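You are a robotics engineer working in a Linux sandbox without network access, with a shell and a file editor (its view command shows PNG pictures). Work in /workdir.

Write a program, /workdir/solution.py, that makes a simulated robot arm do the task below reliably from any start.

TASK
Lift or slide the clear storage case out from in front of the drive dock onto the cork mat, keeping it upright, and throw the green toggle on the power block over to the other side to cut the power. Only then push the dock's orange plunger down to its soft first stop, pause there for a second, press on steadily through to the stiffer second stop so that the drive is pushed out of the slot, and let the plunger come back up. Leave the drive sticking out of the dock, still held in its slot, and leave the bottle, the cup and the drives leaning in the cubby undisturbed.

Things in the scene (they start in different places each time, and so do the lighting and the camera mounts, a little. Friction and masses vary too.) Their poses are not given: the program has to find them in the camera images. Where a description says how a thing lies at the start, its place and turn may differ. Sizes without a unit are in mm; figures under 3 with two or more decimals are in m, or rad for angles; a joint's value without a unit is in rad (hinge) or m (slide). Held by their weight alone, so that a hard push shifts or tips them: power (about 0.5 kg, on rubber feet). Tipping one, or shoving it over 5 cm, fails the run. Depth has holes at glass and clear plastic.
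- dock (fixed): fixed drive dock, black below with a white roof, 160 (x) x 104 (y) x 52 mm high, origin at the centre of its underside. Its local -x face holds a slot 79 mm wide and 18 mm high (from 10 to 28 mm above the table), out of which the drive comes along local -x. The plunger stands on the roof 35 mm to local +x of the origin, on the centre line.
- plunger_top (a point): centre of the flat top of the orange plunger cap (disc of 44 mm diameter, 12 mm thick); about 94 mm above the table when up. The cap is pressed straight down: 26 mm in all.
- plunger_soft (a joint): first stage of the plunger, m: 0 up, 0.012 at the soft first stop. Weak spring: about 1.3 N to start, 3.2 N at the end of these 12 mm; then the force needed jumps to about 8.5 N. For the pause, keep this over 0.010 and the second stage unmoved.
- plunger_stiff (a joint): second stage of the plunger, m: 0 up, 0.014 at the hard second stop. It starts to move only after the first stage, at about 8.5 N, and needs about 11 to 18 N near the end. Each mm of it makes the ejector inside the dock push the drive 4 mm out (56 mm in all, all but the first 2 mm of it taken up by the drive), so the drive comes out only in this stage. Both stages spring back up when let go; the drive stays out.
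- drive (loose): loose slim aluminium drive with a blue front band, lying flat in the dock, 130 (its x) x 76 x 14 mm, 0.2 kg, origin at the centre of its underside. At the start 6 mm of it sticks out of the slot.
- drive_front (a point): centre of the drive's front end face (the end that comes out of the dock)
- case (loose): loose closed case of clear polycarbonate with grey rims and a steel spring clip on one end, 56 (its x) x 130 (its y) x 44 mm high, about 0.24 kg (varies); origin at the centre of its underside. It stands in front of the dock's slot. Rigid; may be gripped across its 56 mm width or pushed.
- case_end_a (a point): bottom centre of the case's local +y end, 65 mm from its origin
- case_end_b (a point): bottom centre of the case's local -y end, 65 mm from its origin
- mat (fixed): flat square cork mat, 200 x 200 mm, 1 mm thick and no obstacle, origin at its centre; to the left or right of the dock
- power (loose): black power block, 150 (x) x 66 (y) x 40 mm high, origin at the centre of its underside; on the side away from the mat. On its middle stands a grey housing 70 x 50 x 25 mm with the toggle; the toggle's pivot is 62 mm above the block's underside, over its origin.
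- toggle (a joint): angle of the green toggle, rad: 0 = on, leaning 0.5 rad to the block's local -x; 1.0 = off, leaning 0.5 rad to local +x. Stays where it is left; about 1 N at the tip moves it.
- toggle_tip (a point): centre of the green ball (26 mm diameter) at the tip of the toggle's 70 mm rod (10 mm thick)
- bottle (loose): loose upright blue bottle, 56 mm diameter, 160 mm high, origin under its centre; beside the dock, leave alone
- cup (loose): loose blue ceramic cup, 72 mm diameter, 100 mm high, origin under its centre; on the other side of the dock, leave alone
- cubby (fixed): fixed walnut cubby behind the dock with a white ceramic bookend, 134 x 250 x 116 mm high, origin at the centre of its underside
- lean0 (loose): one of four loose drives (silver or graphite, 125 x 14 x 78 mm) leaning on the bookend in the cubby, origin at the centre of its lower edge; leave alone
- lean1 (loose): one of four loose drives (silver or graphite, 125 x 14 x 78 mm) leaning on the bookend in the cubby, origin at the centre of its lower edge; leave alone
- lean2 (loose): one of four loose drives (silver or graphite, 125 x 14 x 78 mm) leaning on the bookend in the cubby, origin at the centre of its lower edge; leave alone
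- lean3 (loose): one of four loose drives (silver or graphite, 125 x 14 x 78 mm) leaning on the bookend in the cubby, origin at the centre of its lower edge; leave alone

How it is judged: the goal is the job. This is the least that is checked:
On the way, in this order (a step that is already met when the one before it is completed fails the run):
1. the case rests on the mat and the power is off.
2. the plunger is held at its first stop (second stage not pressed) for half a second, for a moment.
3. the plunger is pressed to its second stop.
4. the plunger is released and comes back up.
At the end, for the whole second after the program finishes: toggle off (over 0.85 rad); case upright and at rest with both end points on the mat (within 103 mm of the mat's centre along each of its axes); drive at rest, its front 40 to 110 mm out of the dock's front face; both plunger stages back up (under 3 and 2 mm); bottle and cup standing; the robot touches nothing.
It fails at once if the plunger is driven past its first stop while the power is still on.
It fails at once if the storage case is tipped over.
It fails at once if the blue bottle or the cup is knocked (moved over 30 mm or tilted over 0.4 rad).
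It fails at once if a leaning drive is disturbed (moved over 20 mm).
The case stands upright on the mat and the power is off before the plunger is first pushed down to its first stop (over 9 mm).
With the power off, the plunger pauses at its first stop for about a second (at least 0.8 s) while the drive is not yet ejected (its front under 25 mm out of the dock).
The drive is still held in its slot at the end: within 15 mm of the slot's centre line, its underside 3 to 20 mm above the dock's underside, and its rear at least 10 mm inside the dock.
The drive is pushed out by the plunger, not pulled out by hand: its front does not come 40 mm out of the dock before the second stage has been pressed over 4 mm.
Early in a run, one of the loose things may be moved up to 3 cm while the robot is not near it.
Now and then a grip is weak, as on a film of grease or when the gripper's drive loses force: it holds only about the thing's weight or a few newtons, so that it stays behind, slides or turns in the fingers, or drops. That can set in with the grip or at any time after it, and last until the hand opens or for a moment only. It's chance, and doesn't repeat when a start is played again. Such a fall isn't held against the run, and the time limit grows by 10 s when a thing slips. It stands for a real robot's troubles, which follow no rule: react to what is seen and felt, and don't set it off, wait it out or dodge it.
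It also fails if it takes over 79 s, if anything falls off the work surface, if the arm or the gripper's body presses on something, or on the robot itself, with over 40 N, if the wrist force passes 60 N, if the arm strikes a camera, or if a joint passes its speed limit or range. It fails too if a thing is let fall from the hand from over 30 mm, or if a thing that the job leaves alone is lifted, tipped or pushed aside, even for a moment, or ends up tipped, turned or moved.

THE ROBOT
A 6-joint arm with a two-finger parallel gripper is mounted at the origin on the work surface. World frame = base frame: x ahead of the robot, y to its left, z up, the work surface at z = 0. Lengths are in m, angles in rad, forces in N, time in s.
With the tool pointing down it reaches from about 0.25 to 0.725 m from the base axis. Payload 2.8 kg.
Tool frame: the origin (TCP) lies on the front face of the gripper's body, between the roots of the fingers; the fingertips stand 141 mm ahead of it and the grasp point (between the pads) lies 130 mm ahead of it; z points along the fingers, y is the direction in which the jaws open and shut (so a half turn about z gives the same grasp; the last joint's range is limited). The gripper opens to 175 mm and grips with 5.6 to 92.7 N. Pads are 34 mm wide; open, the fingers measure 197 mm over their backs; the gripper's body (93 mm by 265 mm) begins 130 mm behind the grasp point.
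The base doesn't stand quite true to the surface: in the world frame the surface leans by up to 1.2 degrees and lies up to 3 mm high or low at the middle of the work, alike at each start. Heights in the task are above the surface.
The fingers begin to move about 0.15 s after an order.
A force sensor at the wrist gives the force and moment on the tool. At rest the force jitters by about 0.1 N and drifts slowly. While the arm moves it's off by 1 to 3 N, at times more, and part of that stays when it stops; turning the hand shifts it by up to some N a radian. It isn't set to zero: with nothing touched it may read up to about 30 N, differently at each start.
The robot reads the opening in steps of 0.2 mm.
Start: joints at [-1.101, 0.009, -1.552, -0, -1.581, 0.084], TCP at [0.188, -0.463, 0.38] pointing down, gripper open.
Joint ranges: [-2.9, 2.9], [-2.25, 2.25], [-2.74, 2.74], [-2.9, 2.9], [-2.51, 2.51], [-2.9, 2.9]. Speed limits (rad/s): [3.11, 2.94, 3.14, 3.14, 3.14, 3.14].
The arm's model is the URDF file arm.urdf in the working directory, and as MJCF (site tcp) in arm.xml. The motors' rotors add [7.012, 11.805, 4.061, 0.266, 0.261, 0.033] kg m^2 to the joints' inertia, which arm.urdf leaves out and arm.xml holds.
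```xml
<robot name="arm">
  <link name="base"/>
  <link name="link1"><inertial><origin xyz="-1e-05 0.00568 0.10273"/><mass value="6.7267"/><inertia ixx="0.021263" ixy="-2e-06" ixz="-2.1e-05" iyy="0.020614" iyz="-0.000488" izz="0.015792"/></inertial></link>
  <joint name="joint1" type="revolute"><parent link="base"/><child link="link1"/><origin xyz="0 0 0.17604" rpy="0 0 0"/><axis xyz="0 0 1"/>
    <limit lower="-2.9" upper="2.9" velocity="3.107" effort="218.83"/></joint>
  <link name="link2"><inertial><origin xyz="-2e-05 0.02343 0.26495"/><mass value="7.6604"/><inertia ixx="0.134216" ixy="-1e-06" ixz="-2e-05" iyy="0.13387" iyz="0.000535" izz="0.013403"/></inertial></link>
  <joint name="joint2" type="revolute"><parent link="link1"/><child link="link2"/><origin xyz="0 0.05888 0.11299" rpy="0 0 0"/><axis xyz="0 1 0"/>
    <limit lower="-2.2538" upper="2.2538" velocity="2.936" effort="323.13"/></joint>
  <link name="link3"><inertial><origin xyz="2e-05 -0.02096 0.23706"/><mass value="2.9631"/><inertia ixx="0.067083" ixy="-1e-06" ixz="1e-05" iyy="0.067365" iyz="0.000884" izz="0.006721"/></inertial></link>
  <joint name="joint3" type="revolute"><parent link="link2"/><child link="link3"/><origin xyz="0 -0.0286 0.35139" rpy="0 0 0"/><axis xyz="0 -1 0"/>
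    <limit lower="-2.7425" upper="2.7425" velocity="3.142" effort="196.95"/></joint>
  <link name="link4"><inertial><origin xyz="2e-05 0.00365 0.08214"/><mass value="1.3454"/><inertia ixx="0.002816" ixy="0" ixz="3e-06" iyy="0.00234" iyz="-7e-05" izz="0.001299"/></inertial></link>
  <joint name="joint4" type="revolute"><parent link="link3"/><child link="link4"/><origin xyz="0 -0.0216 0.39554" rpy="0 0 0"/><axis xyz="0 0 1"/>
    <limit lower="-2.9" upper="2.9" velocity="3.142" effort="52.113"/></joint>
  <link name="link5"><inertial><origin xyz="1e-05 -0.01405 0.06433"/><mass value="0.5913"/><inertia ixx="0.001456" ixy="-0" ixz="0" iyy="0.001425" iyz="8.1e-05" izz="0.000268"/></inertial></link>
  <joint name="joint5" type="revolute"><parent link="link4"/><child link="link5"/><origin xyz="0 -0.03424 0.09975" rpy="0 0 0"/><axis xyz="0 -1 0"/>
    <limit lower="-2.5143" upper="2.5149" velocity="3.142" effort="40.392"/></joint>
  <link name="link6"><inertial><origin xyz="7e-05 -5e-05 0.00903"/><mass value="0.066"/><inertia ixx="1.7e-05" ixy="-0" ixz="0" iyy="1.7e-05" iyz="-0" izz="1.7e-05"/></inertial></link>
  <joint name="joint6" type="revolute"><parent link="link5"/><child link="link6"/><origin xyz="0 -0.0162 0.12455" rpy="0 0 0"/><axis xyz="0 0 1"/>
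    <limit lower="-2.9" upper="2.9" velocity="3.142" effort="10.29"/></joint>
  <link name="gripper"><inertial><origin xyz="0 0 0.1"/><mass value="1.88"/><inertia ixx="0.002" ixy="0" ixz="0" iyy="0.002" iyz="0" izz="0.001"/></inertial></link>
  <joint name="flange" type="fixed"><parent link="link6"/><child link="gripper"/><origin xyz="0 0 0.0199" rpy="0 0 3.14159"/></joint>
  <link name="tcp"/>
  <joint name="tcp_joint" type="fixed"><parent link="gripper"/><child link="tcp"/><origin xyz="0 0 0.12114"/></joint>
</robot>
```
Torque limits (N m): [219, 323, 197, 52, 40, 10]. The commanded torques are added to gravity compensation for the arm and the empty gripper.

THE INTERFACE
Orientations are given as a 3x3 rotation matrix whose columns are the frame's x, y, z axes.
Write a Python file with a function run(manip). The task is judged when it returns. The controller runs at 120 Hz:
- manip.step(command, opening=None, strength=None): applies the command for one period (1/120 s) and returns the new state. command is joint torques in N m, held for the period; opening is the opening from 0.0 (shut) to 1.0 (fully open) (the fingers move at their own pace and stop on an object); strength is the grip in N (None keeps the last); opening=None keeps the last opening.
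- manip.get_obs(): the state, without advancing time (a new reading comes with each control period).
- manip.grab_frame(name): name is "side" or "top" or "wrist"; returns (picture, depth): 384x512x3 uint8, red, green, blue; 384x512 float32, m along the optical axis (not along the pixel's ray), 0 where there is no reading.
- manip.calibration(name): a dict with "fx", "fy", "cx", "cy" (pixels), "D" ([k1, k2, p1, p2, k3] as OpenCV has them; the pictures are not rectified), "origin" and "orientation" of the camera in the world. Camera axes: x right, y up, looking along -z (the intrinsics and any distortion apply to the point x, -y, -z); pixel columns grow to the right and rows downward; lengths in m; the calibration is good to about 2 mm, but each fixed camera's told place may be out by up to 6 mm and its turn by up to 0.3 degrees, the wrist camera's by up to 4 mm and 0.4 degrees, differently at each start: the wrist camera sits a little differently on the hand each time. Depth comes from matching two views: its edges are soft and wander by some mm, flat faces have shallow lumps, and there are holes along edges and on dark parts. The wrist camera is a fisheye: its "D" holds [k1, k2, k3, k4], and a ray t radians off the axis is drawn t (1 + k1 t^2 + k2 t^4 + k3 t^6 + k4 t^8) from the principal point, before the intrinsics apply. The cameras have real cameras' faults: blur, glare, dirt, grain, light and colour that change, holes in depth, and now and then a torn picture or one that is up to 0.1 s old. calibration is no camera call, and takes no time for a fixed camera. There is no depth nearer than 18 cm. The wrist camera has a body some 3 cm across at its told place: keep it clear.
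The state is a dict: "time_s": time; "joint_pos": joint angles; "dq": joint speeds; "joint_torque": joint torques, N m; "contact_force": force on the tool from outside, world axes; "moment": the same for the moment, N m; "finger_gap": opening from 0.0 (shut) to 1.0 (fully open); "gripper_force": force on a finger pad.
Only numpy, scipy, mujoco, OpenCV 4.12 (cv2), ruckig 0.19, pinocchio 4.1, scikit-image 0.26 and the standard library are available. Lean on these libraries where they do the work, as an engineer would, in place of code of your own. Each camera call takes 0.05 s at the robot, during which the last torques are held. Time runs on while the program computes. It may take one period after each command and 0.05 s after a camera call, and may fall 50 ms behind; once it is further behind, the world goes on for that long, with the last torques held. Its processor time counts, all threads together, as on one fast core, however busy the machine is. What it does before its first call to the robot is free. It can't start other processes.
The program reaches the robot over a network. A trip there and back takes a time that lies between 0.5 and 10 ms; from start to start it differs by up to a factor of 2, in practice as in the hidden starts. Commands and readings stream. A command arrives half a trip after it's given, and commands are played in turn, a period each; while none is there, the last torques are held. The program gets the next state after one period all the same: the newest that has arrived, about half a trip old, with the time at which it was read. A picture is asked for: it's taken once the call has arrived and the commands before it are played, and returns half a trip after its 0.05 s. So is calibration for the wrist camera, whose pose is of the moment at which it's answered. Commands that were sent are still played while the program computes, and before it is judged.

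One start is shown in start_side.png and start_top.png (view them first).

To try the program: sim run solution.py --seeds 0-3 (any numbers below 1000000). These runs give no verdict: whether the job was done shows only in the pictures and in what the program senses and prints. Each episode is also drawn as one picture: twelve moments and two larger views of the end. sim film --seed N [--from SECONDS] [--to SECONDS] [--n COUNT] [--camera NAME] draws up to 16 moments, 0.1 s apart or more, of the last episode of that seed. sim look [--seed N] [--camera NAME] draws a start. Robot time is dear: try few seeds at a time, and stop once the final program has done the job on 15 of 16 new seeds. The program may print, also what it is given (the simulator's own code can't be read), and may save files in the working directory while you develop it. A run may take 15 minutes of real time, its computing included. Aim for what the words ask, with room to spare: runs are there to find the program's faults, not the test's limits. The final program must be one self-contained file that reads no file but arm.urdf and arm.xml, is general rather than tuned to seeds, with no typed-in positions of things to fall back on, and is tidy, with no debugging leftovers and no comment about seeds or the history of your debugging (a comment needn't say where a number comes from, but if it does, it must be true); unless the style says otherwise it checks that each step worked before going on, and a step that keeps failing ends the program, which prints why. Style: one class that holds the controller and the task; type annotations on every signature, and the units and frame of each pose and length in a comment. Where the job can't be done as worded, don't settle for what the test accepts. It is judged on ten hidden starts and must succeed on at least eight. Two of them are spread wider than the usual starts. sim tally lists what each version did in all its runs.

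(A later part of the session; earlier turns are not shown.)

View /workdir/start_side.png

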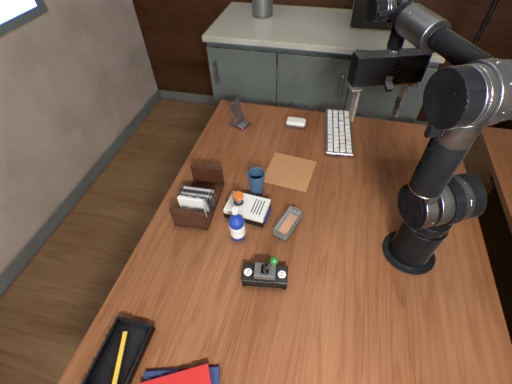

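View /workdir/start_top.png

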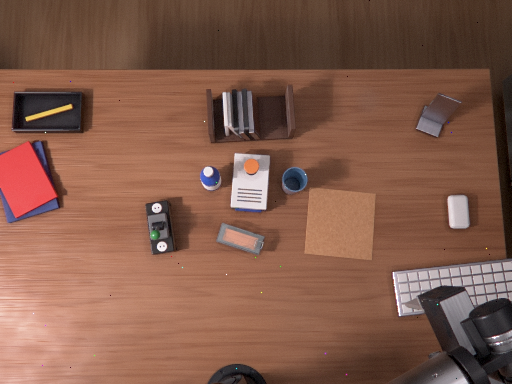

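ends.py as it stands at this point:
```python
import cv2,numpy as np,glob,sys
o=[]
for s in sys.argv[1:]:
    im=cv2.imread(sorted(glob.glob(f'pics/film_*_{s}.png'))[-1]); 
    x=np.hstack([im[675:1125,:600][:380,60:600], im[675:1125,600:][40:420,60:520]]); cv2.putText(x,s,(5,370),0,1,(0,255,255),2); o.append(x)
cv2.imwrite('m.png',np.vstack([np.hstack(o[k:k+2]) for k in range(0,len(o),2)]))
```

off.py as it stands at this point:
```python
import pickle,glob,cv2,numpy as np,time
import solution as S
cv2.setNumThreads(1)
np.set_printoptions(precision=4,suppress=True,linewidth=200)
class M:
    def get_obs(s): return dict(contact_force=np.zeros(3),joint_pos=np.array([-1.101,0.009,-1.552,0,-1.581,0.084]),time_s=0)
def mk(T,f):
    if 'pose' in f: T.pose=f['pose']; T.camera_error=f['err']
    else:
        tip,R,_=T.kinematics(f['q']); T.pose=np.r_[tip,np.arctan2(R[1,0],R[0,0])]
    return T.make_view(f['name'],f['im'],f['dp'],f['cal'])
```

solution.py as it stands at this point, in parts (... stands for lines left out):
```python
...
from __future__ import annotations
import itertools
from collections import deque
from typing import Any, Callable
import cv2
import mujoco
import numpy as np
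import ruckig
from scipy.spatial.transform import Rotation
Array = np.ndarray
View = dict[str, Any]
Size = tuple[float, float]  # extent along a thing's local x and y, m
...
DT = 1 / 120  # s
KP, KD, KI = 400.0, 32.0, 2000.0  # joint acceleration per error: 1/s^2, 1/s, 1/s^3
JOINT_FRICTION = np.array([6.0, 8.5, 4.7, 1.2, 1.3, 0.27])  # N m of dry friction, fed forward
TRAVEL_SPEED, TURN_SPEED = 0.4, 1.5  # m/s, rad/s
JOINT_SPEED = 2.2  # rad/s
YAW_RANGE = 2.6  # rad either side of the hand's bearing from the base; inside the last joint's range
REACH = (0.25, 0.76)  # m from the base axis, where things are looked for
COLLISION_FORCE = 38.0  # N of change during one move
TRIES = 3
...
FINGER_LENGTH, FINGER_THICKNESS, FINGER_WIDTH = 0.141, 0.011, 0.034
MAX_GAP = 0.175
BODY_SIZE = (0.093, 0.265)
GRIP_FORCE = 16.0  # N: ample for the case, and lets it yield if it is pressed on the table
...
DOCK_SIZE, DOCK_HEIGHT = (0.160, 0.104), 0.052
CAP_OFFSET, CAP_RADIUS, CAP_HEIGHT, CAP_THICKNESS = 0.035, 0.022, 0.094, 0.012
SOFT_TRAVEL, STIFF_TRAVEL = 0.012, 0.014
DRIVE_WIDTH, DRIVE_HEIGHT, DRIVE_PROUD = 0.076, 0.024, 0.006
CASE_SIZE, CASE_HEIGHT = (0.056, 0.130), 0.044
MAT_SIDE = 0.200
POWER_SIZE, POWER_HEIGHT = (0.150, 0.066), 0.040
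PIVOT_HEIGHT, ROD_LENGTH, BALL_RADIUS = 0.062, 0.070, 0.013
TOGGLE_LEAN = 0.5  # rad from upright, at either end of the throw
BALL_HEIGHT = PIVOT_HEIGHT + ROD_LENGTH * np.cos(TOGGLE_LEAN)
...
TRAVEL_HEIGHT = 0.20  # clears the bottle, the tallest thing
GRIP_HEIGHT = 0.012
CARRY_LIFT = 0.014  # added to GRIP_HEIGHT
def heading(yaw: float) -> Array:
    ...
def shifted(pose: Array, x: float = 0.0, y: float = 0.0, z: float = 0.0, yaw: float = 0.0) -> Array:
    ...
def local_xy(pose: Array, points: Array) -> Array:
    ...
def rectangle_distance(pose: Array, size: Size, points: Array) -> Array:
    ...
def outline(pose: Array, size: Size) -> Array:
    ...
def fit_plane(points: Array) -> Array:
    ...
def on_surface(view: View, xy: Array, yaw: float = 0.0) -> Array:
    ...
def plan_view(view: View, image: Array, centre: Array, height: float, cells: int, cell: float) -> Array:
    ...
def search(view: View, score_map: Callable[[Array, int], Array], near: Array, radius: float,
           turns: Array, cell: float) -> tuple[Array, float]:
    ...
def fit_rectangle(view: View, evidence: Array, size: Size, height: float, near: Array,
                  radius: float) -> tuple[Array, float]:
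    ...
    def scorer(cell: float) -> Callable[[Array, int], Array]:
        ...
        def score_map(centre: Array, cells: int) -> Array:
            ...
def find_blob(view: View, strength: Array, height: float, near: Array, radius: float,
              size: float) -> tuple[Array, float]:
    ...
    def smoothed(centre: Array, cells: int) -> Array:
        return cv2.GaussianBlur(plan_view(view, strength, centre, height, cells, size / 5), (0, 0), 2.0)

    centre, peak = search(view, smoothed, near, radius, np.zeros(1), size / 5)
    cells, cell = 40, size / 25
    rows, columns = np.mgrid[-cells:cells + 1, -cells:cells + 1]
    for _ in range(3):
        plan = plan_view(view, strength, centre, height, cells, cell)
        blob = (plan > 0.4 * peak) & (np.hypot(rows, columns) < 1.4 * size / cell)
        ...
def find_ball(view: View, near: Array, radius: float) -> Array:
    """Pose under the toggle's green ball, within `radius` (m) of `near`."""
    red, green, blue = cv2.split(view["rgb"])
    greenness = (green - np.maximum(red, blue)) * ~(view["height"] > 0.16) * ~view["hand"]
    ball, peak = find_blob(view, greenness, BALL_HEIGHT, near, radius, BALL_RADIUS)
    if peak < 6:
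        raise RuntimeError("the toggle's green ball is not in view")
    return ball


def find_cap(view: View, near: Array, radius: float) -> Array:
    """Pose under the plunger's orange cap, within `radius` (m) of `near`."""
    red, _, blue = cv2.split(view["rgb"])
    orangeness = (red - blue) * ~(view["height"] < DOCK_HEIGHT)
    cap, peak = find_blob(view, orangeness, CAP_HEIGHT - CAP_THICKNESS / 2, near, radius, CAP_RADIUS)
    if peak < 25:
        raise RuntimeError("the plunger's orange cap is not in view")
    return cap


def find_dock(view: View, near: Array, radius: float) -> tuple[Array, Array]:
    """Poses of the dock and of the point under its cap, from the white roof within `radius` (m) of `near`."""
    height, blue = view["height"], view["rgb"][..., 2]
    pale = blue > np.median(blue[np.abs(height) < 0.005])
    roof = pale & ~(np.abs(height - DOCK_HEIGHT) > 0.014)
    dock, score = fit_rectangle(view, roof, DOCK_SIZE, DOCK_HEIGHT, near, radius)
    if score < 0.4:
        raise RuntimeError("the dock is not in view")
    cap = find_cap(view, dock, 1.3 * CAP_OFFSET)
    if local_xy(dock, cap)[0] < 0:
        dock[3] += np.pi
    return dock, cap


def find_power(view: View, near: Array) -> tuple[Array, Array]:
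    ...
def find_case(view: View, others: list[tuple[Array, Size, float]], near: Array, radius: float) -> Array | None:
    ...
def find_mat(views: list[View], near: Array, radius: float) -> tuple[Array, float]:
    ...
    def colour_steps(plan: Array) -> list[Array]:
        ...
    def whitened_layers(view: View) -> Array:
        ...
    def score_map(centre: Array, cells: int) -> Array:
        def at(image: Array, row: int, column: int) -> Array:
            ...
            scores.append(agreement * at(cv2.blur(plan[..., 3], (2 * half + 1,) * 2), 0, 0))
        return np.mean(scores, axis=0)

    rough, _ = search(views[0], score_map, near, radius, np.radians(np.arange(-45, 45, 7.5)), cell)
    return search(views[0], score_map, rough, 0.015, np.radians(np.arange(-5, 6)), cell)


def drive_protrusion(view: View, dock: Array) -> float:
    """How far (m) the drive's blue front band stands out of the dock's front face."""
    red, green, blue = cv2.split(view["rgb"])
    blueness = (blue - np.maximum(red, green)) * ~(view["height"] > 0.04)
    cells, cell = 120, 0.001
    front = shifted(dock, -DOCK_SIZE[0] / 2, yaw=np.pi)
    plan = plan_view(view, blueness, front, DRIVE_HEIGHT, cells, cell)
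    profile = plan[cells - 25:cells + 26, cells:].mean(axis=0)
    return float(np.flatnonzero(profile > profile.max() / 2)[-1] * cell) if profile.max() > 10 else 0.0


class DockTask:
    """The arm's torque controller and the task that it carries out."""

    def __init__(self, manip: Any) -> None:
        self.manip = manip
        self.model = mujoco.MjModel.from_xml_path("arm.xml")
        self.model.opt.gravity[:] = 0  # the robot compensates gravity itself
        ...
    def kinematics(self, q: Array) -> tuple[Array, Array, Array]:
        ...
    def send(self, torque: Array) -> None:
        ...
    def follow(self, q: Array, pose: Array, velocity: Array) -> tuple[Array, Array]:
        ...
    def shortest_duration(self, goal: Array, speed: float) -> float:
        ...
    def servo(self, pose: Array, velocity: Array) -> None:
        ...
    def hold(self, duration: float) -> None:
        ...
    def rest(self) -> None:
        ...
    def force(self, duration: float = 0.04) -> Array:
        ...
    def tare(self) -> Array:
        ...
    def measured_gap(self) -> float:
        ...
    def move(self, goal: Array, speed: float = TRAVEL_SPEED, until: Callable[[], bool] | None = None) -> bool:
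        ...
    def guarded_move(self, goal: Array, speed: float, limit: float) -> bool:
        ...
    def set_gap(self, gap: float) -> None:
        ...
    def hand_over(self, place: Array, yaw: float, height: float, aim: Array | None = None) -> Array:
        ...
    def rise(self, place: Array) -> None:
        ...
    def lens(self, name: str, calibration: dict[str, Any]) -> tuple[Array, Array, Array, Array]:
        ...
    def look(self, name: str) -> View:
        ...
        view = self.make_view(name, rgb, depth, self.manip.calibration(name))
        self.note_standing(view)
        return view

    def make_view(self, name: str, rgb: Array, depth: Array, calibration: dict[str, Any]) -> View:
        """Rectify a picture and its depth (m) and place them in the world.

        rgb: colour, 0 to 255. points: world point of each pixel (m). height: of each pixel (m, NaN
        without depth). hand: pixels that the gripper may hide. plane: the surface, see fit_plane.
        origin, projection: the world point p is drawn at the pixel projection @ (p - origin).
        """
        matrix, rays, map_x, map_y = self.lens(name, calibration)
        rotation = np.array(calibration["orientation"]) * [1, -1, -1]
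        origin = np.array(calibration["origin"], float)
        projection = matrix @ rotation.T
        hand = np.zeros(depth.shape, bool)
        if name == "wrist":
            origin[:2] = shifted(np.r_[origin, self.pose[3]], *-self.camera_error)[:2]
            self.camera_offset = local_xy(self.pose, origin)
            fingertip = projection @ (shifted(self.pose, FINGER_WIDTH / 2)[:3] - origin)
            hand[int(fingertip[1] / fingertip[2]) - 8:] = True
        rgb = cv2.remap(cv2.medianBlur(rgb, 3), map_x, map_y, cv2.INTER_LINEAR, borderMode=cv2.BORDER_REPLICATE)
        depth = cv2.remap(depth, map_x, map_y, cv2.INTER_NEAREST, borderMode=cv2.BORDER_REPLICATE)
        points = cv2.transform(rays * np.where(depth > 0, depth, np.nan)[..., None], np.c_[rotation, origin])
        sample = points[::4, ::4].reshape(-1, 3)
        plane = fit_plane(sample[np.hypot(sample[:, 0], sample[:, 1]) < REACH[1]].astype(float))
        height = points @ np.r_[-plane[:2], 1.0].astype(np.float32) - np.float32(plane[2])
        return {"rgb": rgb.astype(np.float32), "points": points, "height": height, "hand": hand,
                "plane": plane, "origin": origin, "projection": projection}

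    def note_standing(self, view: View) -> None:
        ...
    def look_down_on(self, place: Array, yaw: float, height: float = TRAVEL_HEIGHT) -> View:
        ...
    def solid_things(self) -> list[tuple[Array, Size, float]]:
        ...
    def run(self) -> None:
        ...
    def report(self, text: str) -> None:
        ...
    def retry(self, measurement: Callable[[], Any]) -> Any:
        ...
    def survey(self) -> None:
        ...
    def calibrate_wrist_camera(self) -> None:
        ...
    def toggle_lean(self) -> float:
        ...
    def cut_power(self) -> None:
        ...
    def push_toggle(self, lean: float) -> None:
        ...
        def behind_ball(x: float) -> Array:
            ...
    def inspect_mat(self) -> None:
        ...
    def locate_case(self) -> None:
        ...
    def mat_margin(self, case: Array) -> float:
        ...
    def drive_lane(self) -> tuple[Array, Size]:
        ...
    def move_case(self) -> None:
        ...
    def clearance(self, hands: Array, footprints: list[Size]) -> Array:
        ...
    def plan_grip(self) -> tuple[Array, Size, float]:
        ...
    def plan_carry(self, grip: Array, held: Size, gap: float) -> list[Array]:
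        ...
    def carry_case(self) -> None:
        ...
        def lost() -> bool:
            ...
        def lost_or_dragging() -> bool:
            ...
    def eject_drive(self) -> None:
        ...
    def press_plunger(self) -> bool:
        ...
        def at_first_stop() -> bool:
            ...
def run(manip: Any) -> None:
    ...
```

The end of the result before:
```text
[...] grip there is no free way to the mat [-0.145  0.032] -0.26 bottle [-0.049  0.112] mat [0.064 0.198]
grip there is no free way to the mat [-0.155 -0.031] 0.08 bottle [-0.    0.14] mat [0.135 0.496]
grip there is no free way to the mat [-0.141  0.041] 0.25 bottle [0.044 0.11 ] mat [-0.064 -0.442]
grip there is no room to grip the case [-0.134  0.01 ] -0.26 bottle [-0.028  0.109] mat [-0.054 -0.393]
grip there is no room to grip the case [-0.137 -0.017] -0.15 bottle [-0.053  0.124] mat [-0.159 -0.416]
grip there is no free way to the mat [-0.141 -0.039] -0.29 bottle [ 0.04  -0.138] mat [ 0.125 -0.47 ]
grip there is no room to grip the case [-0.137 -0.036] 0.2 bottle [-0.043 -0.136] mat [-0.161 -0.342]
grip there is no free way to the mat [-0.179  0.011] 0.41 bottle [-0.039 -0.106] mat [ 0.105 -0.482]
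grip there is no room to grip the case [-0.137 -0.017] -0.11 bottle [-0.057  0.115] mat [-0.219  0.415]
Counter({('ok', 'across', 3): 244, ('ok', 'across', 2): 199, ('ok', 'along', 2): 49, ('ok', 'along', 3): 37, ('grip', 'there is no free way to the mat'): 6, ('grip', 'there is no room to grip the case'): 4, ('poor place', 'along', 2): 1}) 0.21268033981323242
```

```bash
cd /workdir; awk 'length>120{print FILENAME": "FNR}' solution.py; sim run solution.py --seeds 2000-2003 | grep -v -e 'camera corrected' -e drawn; sim run solution.py --seeds 2004-2007 | grep -v -e 'camera corrected' -e drawn; python ends.py $(seq 2000 2007)
```

View /workdir/m.png

```text
seed 2000: ran (45.04 s, 0.21 s of it while the program computed)
  peaks (forces smoothed over 0.04 s; joint_speed as a share of its limit): {'wrist_N': 25.94, 'joint_speed': 0.49}
  printed:
     16.1 s  toggle pushed from 0.13 to 0.97 rad
     19.9 s  fetching the case
     30.9 s  case 35 mm inside the mat, 110 mm clear of the drive
     38.2 s  first stop 12.9 mm down, 5.7 N
     40.5 s  second stop 15.5 mm further, 25.9 N
     43.3 s  drive 60 mm out, cap 94 mm high
     43.3 s  done
seed 2001: ran (46.96 s, 0.29 s of it while the program computed)
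  peaks (forces smoothed over 0.04 s; joint_speed as a share of its limit): {'wrist_N': 26.35, 'joint_speed': 0.49}
  printed:
     15.8 s  toggle pushed from 0.10 to 0.99 rad
     19.9 s  fetching the case
     33.1 s  case 36 mm inside the mat, 236 mm clear of the drive
     40.1 s  first stop 11.9 mm down, 5.5 N
     42.4 s  second stop 15.5 mm further, 26.4 N
     45.2 s  drive 61 mm out, cap 94 mm high
     45.2 s  done
seed 2002: ran (44.91 s, 0.19 s of it while the program computed)
  peaks (forces smoothed over 0.04 s; joint_speed as a share of its limit): {'wrist_N': 26.77, 'joint_speed': 0.49}
  printed:
     16.2 s  toggle pushed from 0.07 to 1.02 rad
     20.1 s  fetching the case
     31.0 s  case 51 mm inside the mat, 101 mm clear of the drive
     38.1 s  first stop 11.7 mm down, 5.6 N
     40.4 s  second stop 15.6 mm further, 26.6 N
     43.2 s  drive 60 mm out, cap 94 mm high
     43.2 s  done
seed 2003: ran (45.89 s, 0.2 s of it while the program computed)
  peaks (forces smoothed over 0.04 s; joint_speed as a share of its limit): {'wrist_N': 27.15, 'joint_speed': 0.49}
  printed:
     16.1 s  toggle pushed from 0.09 to 1.04 rad
     20.3 s  fetching the case
     33.2 s  case 36 mm inside the mat, 209 mm clear of the drive
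     39.1 s  first stop 7.7 mm down, 5.5 N
     41.5 s  second stop 15.5 mm further, 26.7 N
     44.2 s  drive 61 mm out, cap 95 mm high
     44.2 s  done
4 run
seed 2004: ran (5.78 s, 0.22 s of it while the program computed)
  peaks (forces smoothed over 0.04 s; joint_speed as a share of its limit): {'wrist_N': 2.45, 'joint_speed': 0.35}
  printed:
      3.3 s  looking again: the plunger's orange cap is not in view
      3.7 s  looking again: the plunger's orange cap is not in view
      4.1 s  giving up: the plunger's orange cap is not in view
seed 2005: ran (44.42 s, 0.63 s of it while the program computed)
  peaks (forces smoothed over 0.04 s; joint_speed as a share of its limit): {'wrist_N': 27.18, 'joint_speed': 0.53}
  printed:
     15.8 s  toggle pushed from 0.15 to 0.99 rad
     19.6 s  fetching the case
     30.4 s  case 35 mm inside the mat, 105 mm clear of the drive
     37.6 s  first stop 12.2 mm down, 5.4 N
     39.9 s  second stop 15.6 mm further, 27.0 N
     42.7 s  drive 62 mm out, cap 94 mm high
     42.7 s  done
seed 2006: ran (46.52 s, 0.33 s of it while the program computed)
  peaks (forces smoothed over 0.04 s; joint_speed as a share of its limit): {'wrist_N': 27.18, 'joint_speed': 0.49}
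  printed:
     15.9 s  toggle pushed from 0.10 to 1.01 rad
     20.1 s  fetching the case
     31.9 s  case 47 mm inside the mat, 250 mm clear of the drive
     39.6 s  first stop 13.4 mm down, 5.5 N
     42.0 s  second stop 15.6 mm further, 27.1 N
     44.8 s  drive 62 mm out, cap 94 mm high
     44.8 s  done
seed 2007: ran (44.28 s, 0.38 s of it while the program computed)
  peaks (forces smoothed over 0.04 s; joint_speed as a share of its limit): {'wrist_N': 26.85, 'joint_speed': 0.49}
  printed:
     16.0 s  toggle pushed from 0.06 to 1.01 rad
     20.0 s  fetching the case
     30.8 s  case 37 mm inside the mat, 96 mm clear of the drive
     37.5 s  first stop 9.5 mm down, 5.5 N
     39.8 s  second stop 15.5 mm further, 26.7 N
     42.6 s  drive 61 mm out, cap 94 mm high
     42.6 s  done
4 run
```

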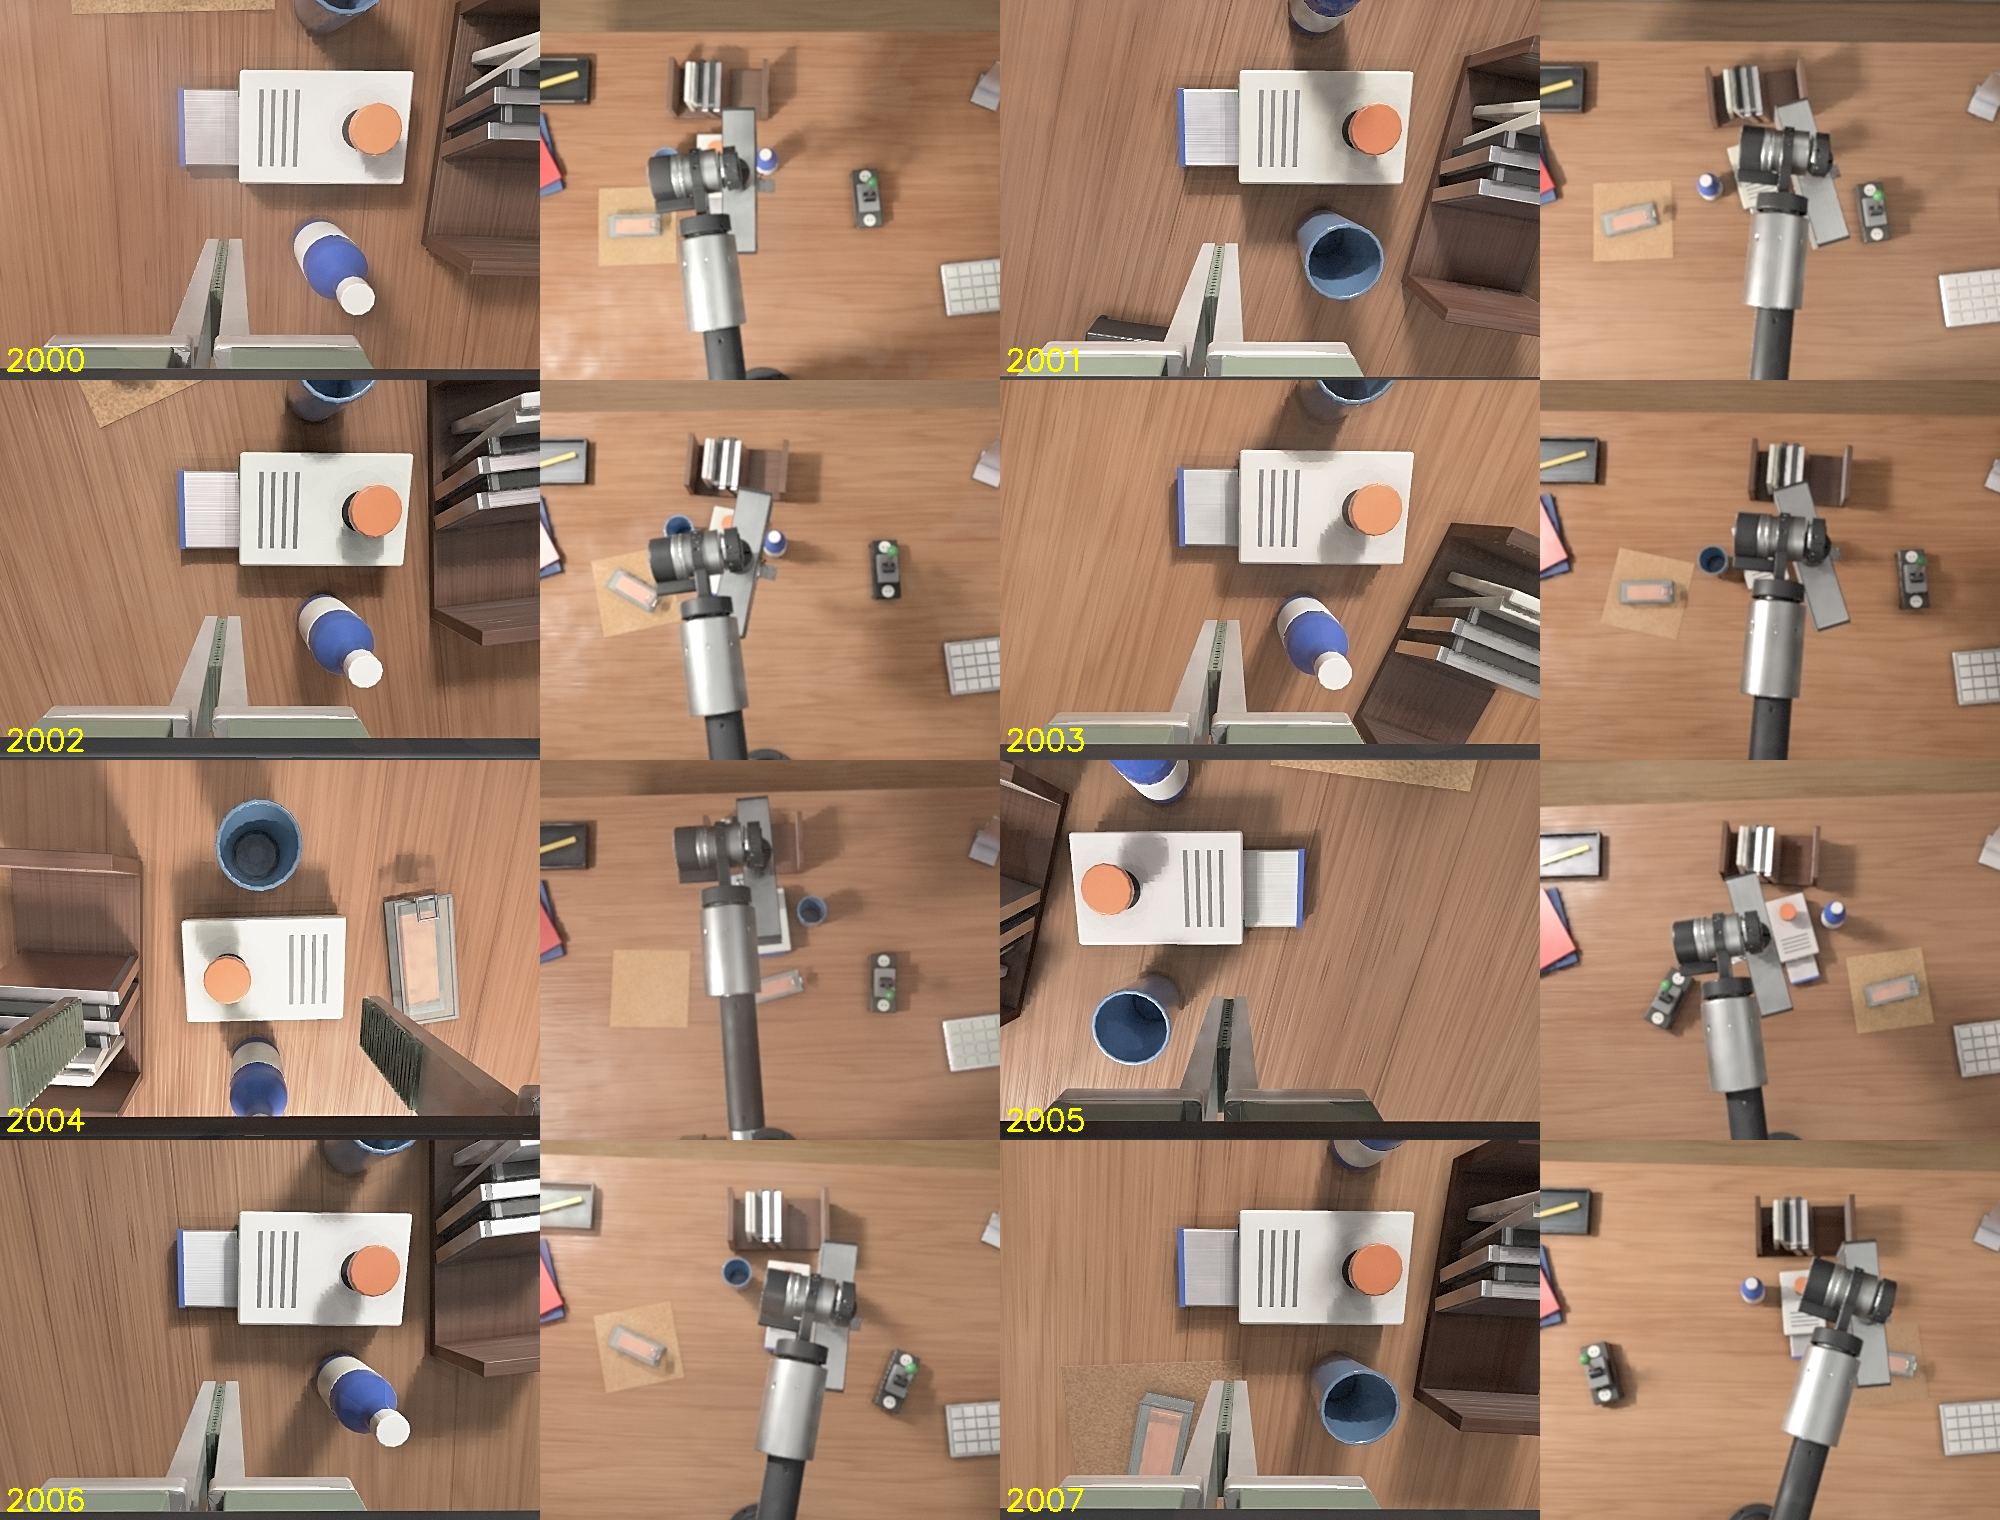

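```bash
cd /workdir; cat solution.py devtail.py > dev.py; sim run dev.py --seeds 2004; cat > t6.py <<'EOF'
from off import *
import os
fn=max(glob.glob('data/run_*'),key=os.path.getmtime); print(fn)
L,F,N=pickle.load(open(fn,'rb')); T=S.DockTask(M()); d=N[0][2]; print(d['dock'],d['cap']); o=[]
for f in F[2:5]:
    v=mk(T,f); H=v['height']; print(v['plane'])
    blue=v['rgb'][...,2]; roof=(blue>np.median(blue[np.abs(H)<.005]))&~(np.abs(H-.052)>.014)
    print(S.fit_rectangle(v,roof,S.DOCK_SIZE,.052,d['dock'],.04))
    r=v['rgb'][...,0]-blue; print(S.find_blob(v,r*~(H<.052),.088,d['dock'],.045,.022))
    x=cv2.applyColorMap(np.clip(np.nan_to_num(H)/.12*255,0,255).astype(np.uint8),cv2.COLORMAP_JET); x[np.isnan(H)]=0
    o.append(np.vstack([v['rgb'][...,::-1].astype(np.uint8),x]))
cv2.imwrite('m.png',np.hstack(o))
EOF
python t6.py
```

View /workdir/m.png

```text
seed 2004: ran (5.78 s, 0.22 s of it while the program computed)
  peaks (forces smoothed over 0.04 s; joint_speed as a share of its limit): {'wrist_N': 2.45, 'joint_speed': 0.35}
  printed:
      3.3 s  looking again: the plunger's orange cap is not in view
      3.7 s  looking again: the plunger's orange cap is not in view
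      4.1 s  giving up: the plunger's orange cap is not in view
    data/run_1799220747_544.pkl
seed 2004 drawn, picture: /workdir/pics/film_29_2004.png
1 run
data/run_1799220747_544.pkl
[ 0.6115 -0.0089 -0.0015  0.0785] [ 0.6467 -0.0059 -0.002   0.    ]
[-0.0119  0.     -0.0002]
(array([ 0.6169, -0.0135, -0.0076,  0.1047]), 0.6773338662500701)
(array([ 0.6492, -0.0078, -0.008 ,  0.    ]), 13.606544494628906)
[-0.0117 -0.     -0.0003]
(array([ 0.6169, -0.0135, -0.0076,  0.1047]), 0.6858398928027217)
(array([ 0.6491, -0.0077, -0.0079,  0.    ]), 13.881668090820312)
[-0.0117  0.     -0.0003]
(array([ 0.6169, -0.0135, -0.0075,  0.0916]), 0.6793204386078245)
(array([ 0.6491, -0.0077, -0.0079,  0.    ]), 14.039904594421387)
```

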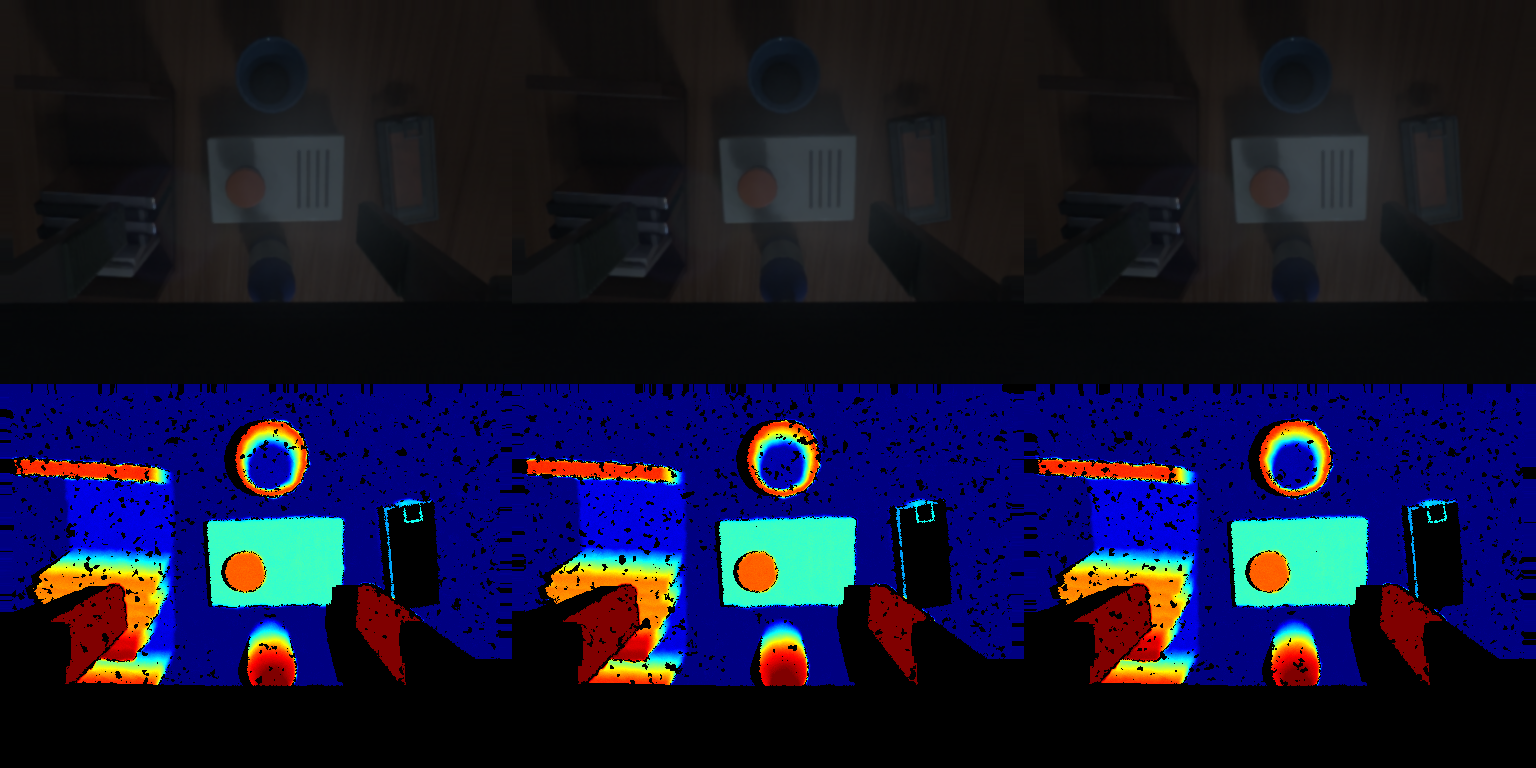

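```bash
cd /workdir; python - <<'EOF'
s=open('solution.py').read()
def rep(a,b):
    global s
    assert s.count(a)==1,a
    s=s.replace(a,b)
rep('''        return {"rgb": rgb.astype(np.float32), "points"''','''        surface_level = np.median(rgb[::4, ::4][np.abs(height[::4, ::4]) < 0.005].mean(axis=1))
        return {"rgb": rgb * np.float32(SURFACE_LEVEL / max(surface_level, 1.0)), "points"''')
rep('''"points": points, "height": height, "hand": hand,
                "plane": plane,''','''"points": points, "height": height,
                "hand": hand, "plane": plane,''')
rep('''        rgb: colour, 0 to 255. points: world point of each pixel (m). height: of each pixel (m, NaN
        without depth). hand: pixels that the gripper may hide. plane: the surface, see fit_plane.
        origin, projection: the world point p is drawn at the pixel projection @ (p - origin).
''','''        rgb: colour, scaled to a standard exposure. points: world point of each pixel (m).
        height: of each pixel (m, NaN without depth). hand: pixels that the gripper may hide.
        plane: the surface, see fit_plane. origin, projection: the world point p (m) is drawn
        at the pixel projection @ (p - origin).
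''')
rep('''TRIES = 3
''','''TRIES = 3
SURFACE_LEVEL = 120.0  # grey level that every picture's work surface is scaled to; colour thresholds assume it
''')
rep('''    orangeness = (red - blue) * ~(view["height"] < DOCK_HEIGHT)
''','''    nearby = np.abs(view["points"][..., :2] - near[:2]).max(axis=-1) < DOCK_SIZE[1] / 2
    roof = nearby & (np.abs(view["height"] - DOCK_HEIGHT) < 0.008)
    roof_tint = np.median((red - blue)[roof]) if roof.any() else np.float32(0)
    orangeness = (red - blue - roof_tint) * ~(view["height"] < DOCK_HEIGHT)
''')
rep("if peak < 25:","if peak < 10:")
rep("if peak < 6:","if peak < 4:")
rep("if profile.max() > 10 else","if profile.max() > 6 else")
open('solution.py','w').write(s)
EOF
cat > t7.py <<'EOF'
from off import *
import sys
rng=np.random.default_rng(0)
DEG={'as is':lambda x:x,'dark':lambda x:x*.13+8,'bright':lambda x:x*2.0,'glare':lambda x:x*.6+110,'blue':lambda x:x*[.8,1,1.25],'warm':lambda x:x*[1.2,1,.75],'green':lambda x:x*[.9,1.12,.9],'noisy':lambda x:x*.5+rng.normal(0,10,x.shape)}
res={k:[] for k in DEG}
for fn in sys.argv[1:]:
    L,F,N=pickle.load(open(fn,'rb')); base=None
    if len(F)<8: continue
    for k,g in DEG.items():
        T=S.DockTask(M()); T.report=lambda t:None
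        V=[mk(T,dict(f,im=np.clip(g(f['im'].astype(float)),0,255).astype(np.uint8))) for f in F]
        d=N[-1][2]; r={}
        def go(n,f):
            try: r[n]=np.array(f())
            except Exception as e: r[n]=None; print(fn[-8:],k,n,e)
        it=iter(V[:2]); T.look=lambda n: next(it)
        go('survey',lambda:(T.survey(),np.r_[T.dock[:2],T.cap[:2],T.power[:2],T.case[:2],T.mat[:2]])[1])
        go('cap',lambda:np.r_[S.find_dock(V[2],d['dock'],.04)[1][:2],S.find_dock(V[3],d['dock'],.04)[1][:2]])
        go('dock',lambda:np.r_[S.find_dock(V[2],d['dock'],.04)[0][:2],S.find_dock(V[3],d['dock'],.04)[0][:2]])
        go('ball',lambda:np.r_[S.find_power(V[4],d['power'])[1][:2],S.find_power(V[5],d['power'])[1][:2]])
        i=[i for i,f in enumerate(F) if i>3 and f['pose'][2]>.24][0]
        go('mat',lambda:S.find_mat([V[i]],d['mat'],.15)[0][:2]); go('drive',lambda:[S.drive_protrusion(V[-1],d['dock'])])
        base=base or r
        res[k].append([np.nan if r[n] is None else abs(r[n]-base[n]).max()*1000 for n in r])
print('worst change, mm: survey cap dock ball mat drive')
for k,v in res.items(): print(k.ljust(7),np.max(v,0).round(1),np.argmax(v,0))
EOF
OMP_NUM_THREADS=1 python t7.py data/run_*.pkl; awk 'length>120{print FILENAME": "FNR}' solution.py
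```

```text
_823.pkl bright cap the plunger's orange cap is not in view
_823.pkl bright dock the plunger's orange cap is not in view
5_23.pkl bright cap the plunger's orange cap is not in view
5_23.pkl bright dock the plunger's orange cap is not in view
_961.pkl bright survey the dock is not in view
_961.pkl bright cap the plunger's orange cap is not in view
_961.pkl bright dock the plunger's orange cap is not in view
_961.pkl blue survey the power block is not in view
_117.pkl bright survey the plunger's orange cap is not in view
_117.pkl bright cap the plunger's orange cap is not in view
_117.pkl bright dock the plunger's orange cap is not in view
_887.pkl bright cap the plunger's orange cap is not in view
_887.pkl bright dock the plunger's orange cap is not in view
_129.pkl bright cap the plunger's orange cap is not in view
_129.pkl bright dock the plunger's orange cap is not in view
_697.pkl bright survey the plunger's orange cap is not in view
_975.pkl bright cap the plunger's orange cap is not in view
_975.pkl bright dock the plunger's orange cap is not in view
worst change, mm: survey cap dock ball mat drive
as is   [0. 0. 0. 0. 0. 0.] [0 0 0 0 0 0]
dark    [ 5.   0.3  1.   0.9 10.   1. ] [2 9 6 8 8 0]
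bright  [ nan  nan  nan  6.3 45.9 61. ] [ 2  0  0 10  1  2]
glare   [5.  0.2 1.  0.1 0.  1. ] [ 1 10  9  9  0  0]
blue    [nan 1.2 0.  1.1 0.  1. ] [2 6 0 2 0 0]
warm    [ 5.   0.7  1.   0.4  5.3 61. ] [3 9 9 9 2 4]
green   [1. 0. 0. 4. 0. 1.] [0 5 0 9 0 3]
noisy   [4.9 0.9 1.  2.  5.3 1. ] [3 8 6 9 2 0]
```

```bash
cd /workdir; python - <<'EOF'
s=open('solution.py').read()
def rep(a,b):
    global s
    assert s.count(a)==1,a
    s=s.replace(a,b)
def between(a,b,new):
    global s
    i=s.index(a); j=s.index(b,i); s=s[:i]+new+s[j:]
rep('''    greenness = (green - np.maximum(red, blue)) * ~(view["height"] > 0.16) * ~view["hand"]
''','''    at_its_height = (np.abs(view["height"] - BALL_HEIGHT) < 0.035).astype(np.uint8)
    possible = (cv2.dilate(at_its_height, np.ones((9, 9), np.uint8)) > 0) | np.isnan(view["height"])
    greenness = (green - np.maximum(red, blue)) * possible * ~view["hand"]
''')
rep("blob = (plan > 0.4 * peak)","blob = (plan > 0.5 * peak)")
rep('''    if peak < 10:
        raise RuntimeError("the plunger's orange cap is not in view")
    return cap
''','''    if peak > 25:
        return cap
    at_its_height = (np.abs(view["height"] - CAP_HEIGHT) < 0.012).astype(np.float32)
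    cap, cover = find_blob(view, at_its_height, CAP_HEIGHT, near, radius, CAP_RADIUS)
    if cover < 0.4:
        raise RuntimeError("the plunger's cap is not in view")
    return cap
''')
rep('''"""Pose under the plunger's orange cap, within `radius` (m) of `near`."""''','''"""Pose under the plunger's cap, within `radius` (m) of `near`: by its colour or, failing that, its height."""''')
rep('''pale = blue > np.median(''','''pale = blue >= np.median(''')
between("def drive_protrusion(","class DockTask",'''def drive_protrusion(view: View, dock: Array) -> float:
    """How far (m) the drive stands out of the dock's front face: up to where the surface shows again."""
    bare = (view["height"] < DRIVE_HEIGHT / 2).astype(np.float32)
    cells, cell = 120, 0.001
    front = shifted(dock, -DOCK_SIZE[0] / 2, yaw=np.pi)
    plan = plan_view(view, bare, front, DRIVE_HEIGHT, cells, cell)
    return float(np.argmax(plan[cells - 25:cells + 26, cells:].mean(axis=0) > 0.5) * cell)


''')
open('solution.py','w').write(s)
t=open('t7.py').read()
t=t.replace("        base=base or r\n","        if not base: print(fn[-8:],'drive',r['drive'],'lean',[round(float(np.arcsin(S.local_xy(*S.find_power(V[j],d['power']))[0]/.07)),2) for j in (4,5)])\n        base=base or r\n")
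open('t7.py','w').write(t)
EOF
OMP_NUM_THREADS=1 python t7.py data/run_*.pkl; awk 'length>120{print FILENAME": "FNR}' solution.py
```

```text
_823.pkl drive [0.063] lean [-0.41, 0.49]
5_23.pkl drive [0.065] lean [-0.33, 0.51]
_961.pkl drive [0.064] lean [-0.33, 0.52]
_961.pkl bright survey the toggle's green ball is not in view
_961.pkl blue survey the power block is not in view
_117.pkl drive [0.064] lean [-0.43, 0.51]
_887.pkl drive [0.063] lean [-0.47, -0.43]
_129.pkl drive [0.063] lean [-0.47, 0.51]
4_19.pkl drive [0.064] lean [-0.4, 0.49]
_436.pkl drive [0.063] lean [-0.35, 0.51]
_697.pkl drive [0.063] lean [-0.49, 0.51]
_286.pkl drive [0.062] lean [-0.35, 0.54]
_975.pkl drive [0.062] lean [-0.47, 0.51]
worst change, mm: survey cap dock ball mat drive
as is   [0. 0. 0. 0. 0. 0.] [0 0 0 0 0 0]
dark    [ 5.   0.2  2.   0.9 10.   0. ] [1 9 6 9 8 0]
bright  [ nan  3.2  1.   6.5 45.9  0. ] [ 2  3 10 10  1  0]
glare   [5.  2.2 1.  0.1 0.  0. ] [ 1  6 10  9  0  0]
blue    [nan 0.8 1.  1.2 0.  0. ] [2 6 9 2 0 0]
warm    [5.  0.5 1.  0.5 5.3 0. ] [ 3  9 10  5  2  0]
green   [0.9 0.  1.  4.2 0.  0. ] [ 2  9 10  4  0  0]
noisy   [5.  0.7 1.  1.8 5.3 0. ] [1 8 6 6 2 0]
```

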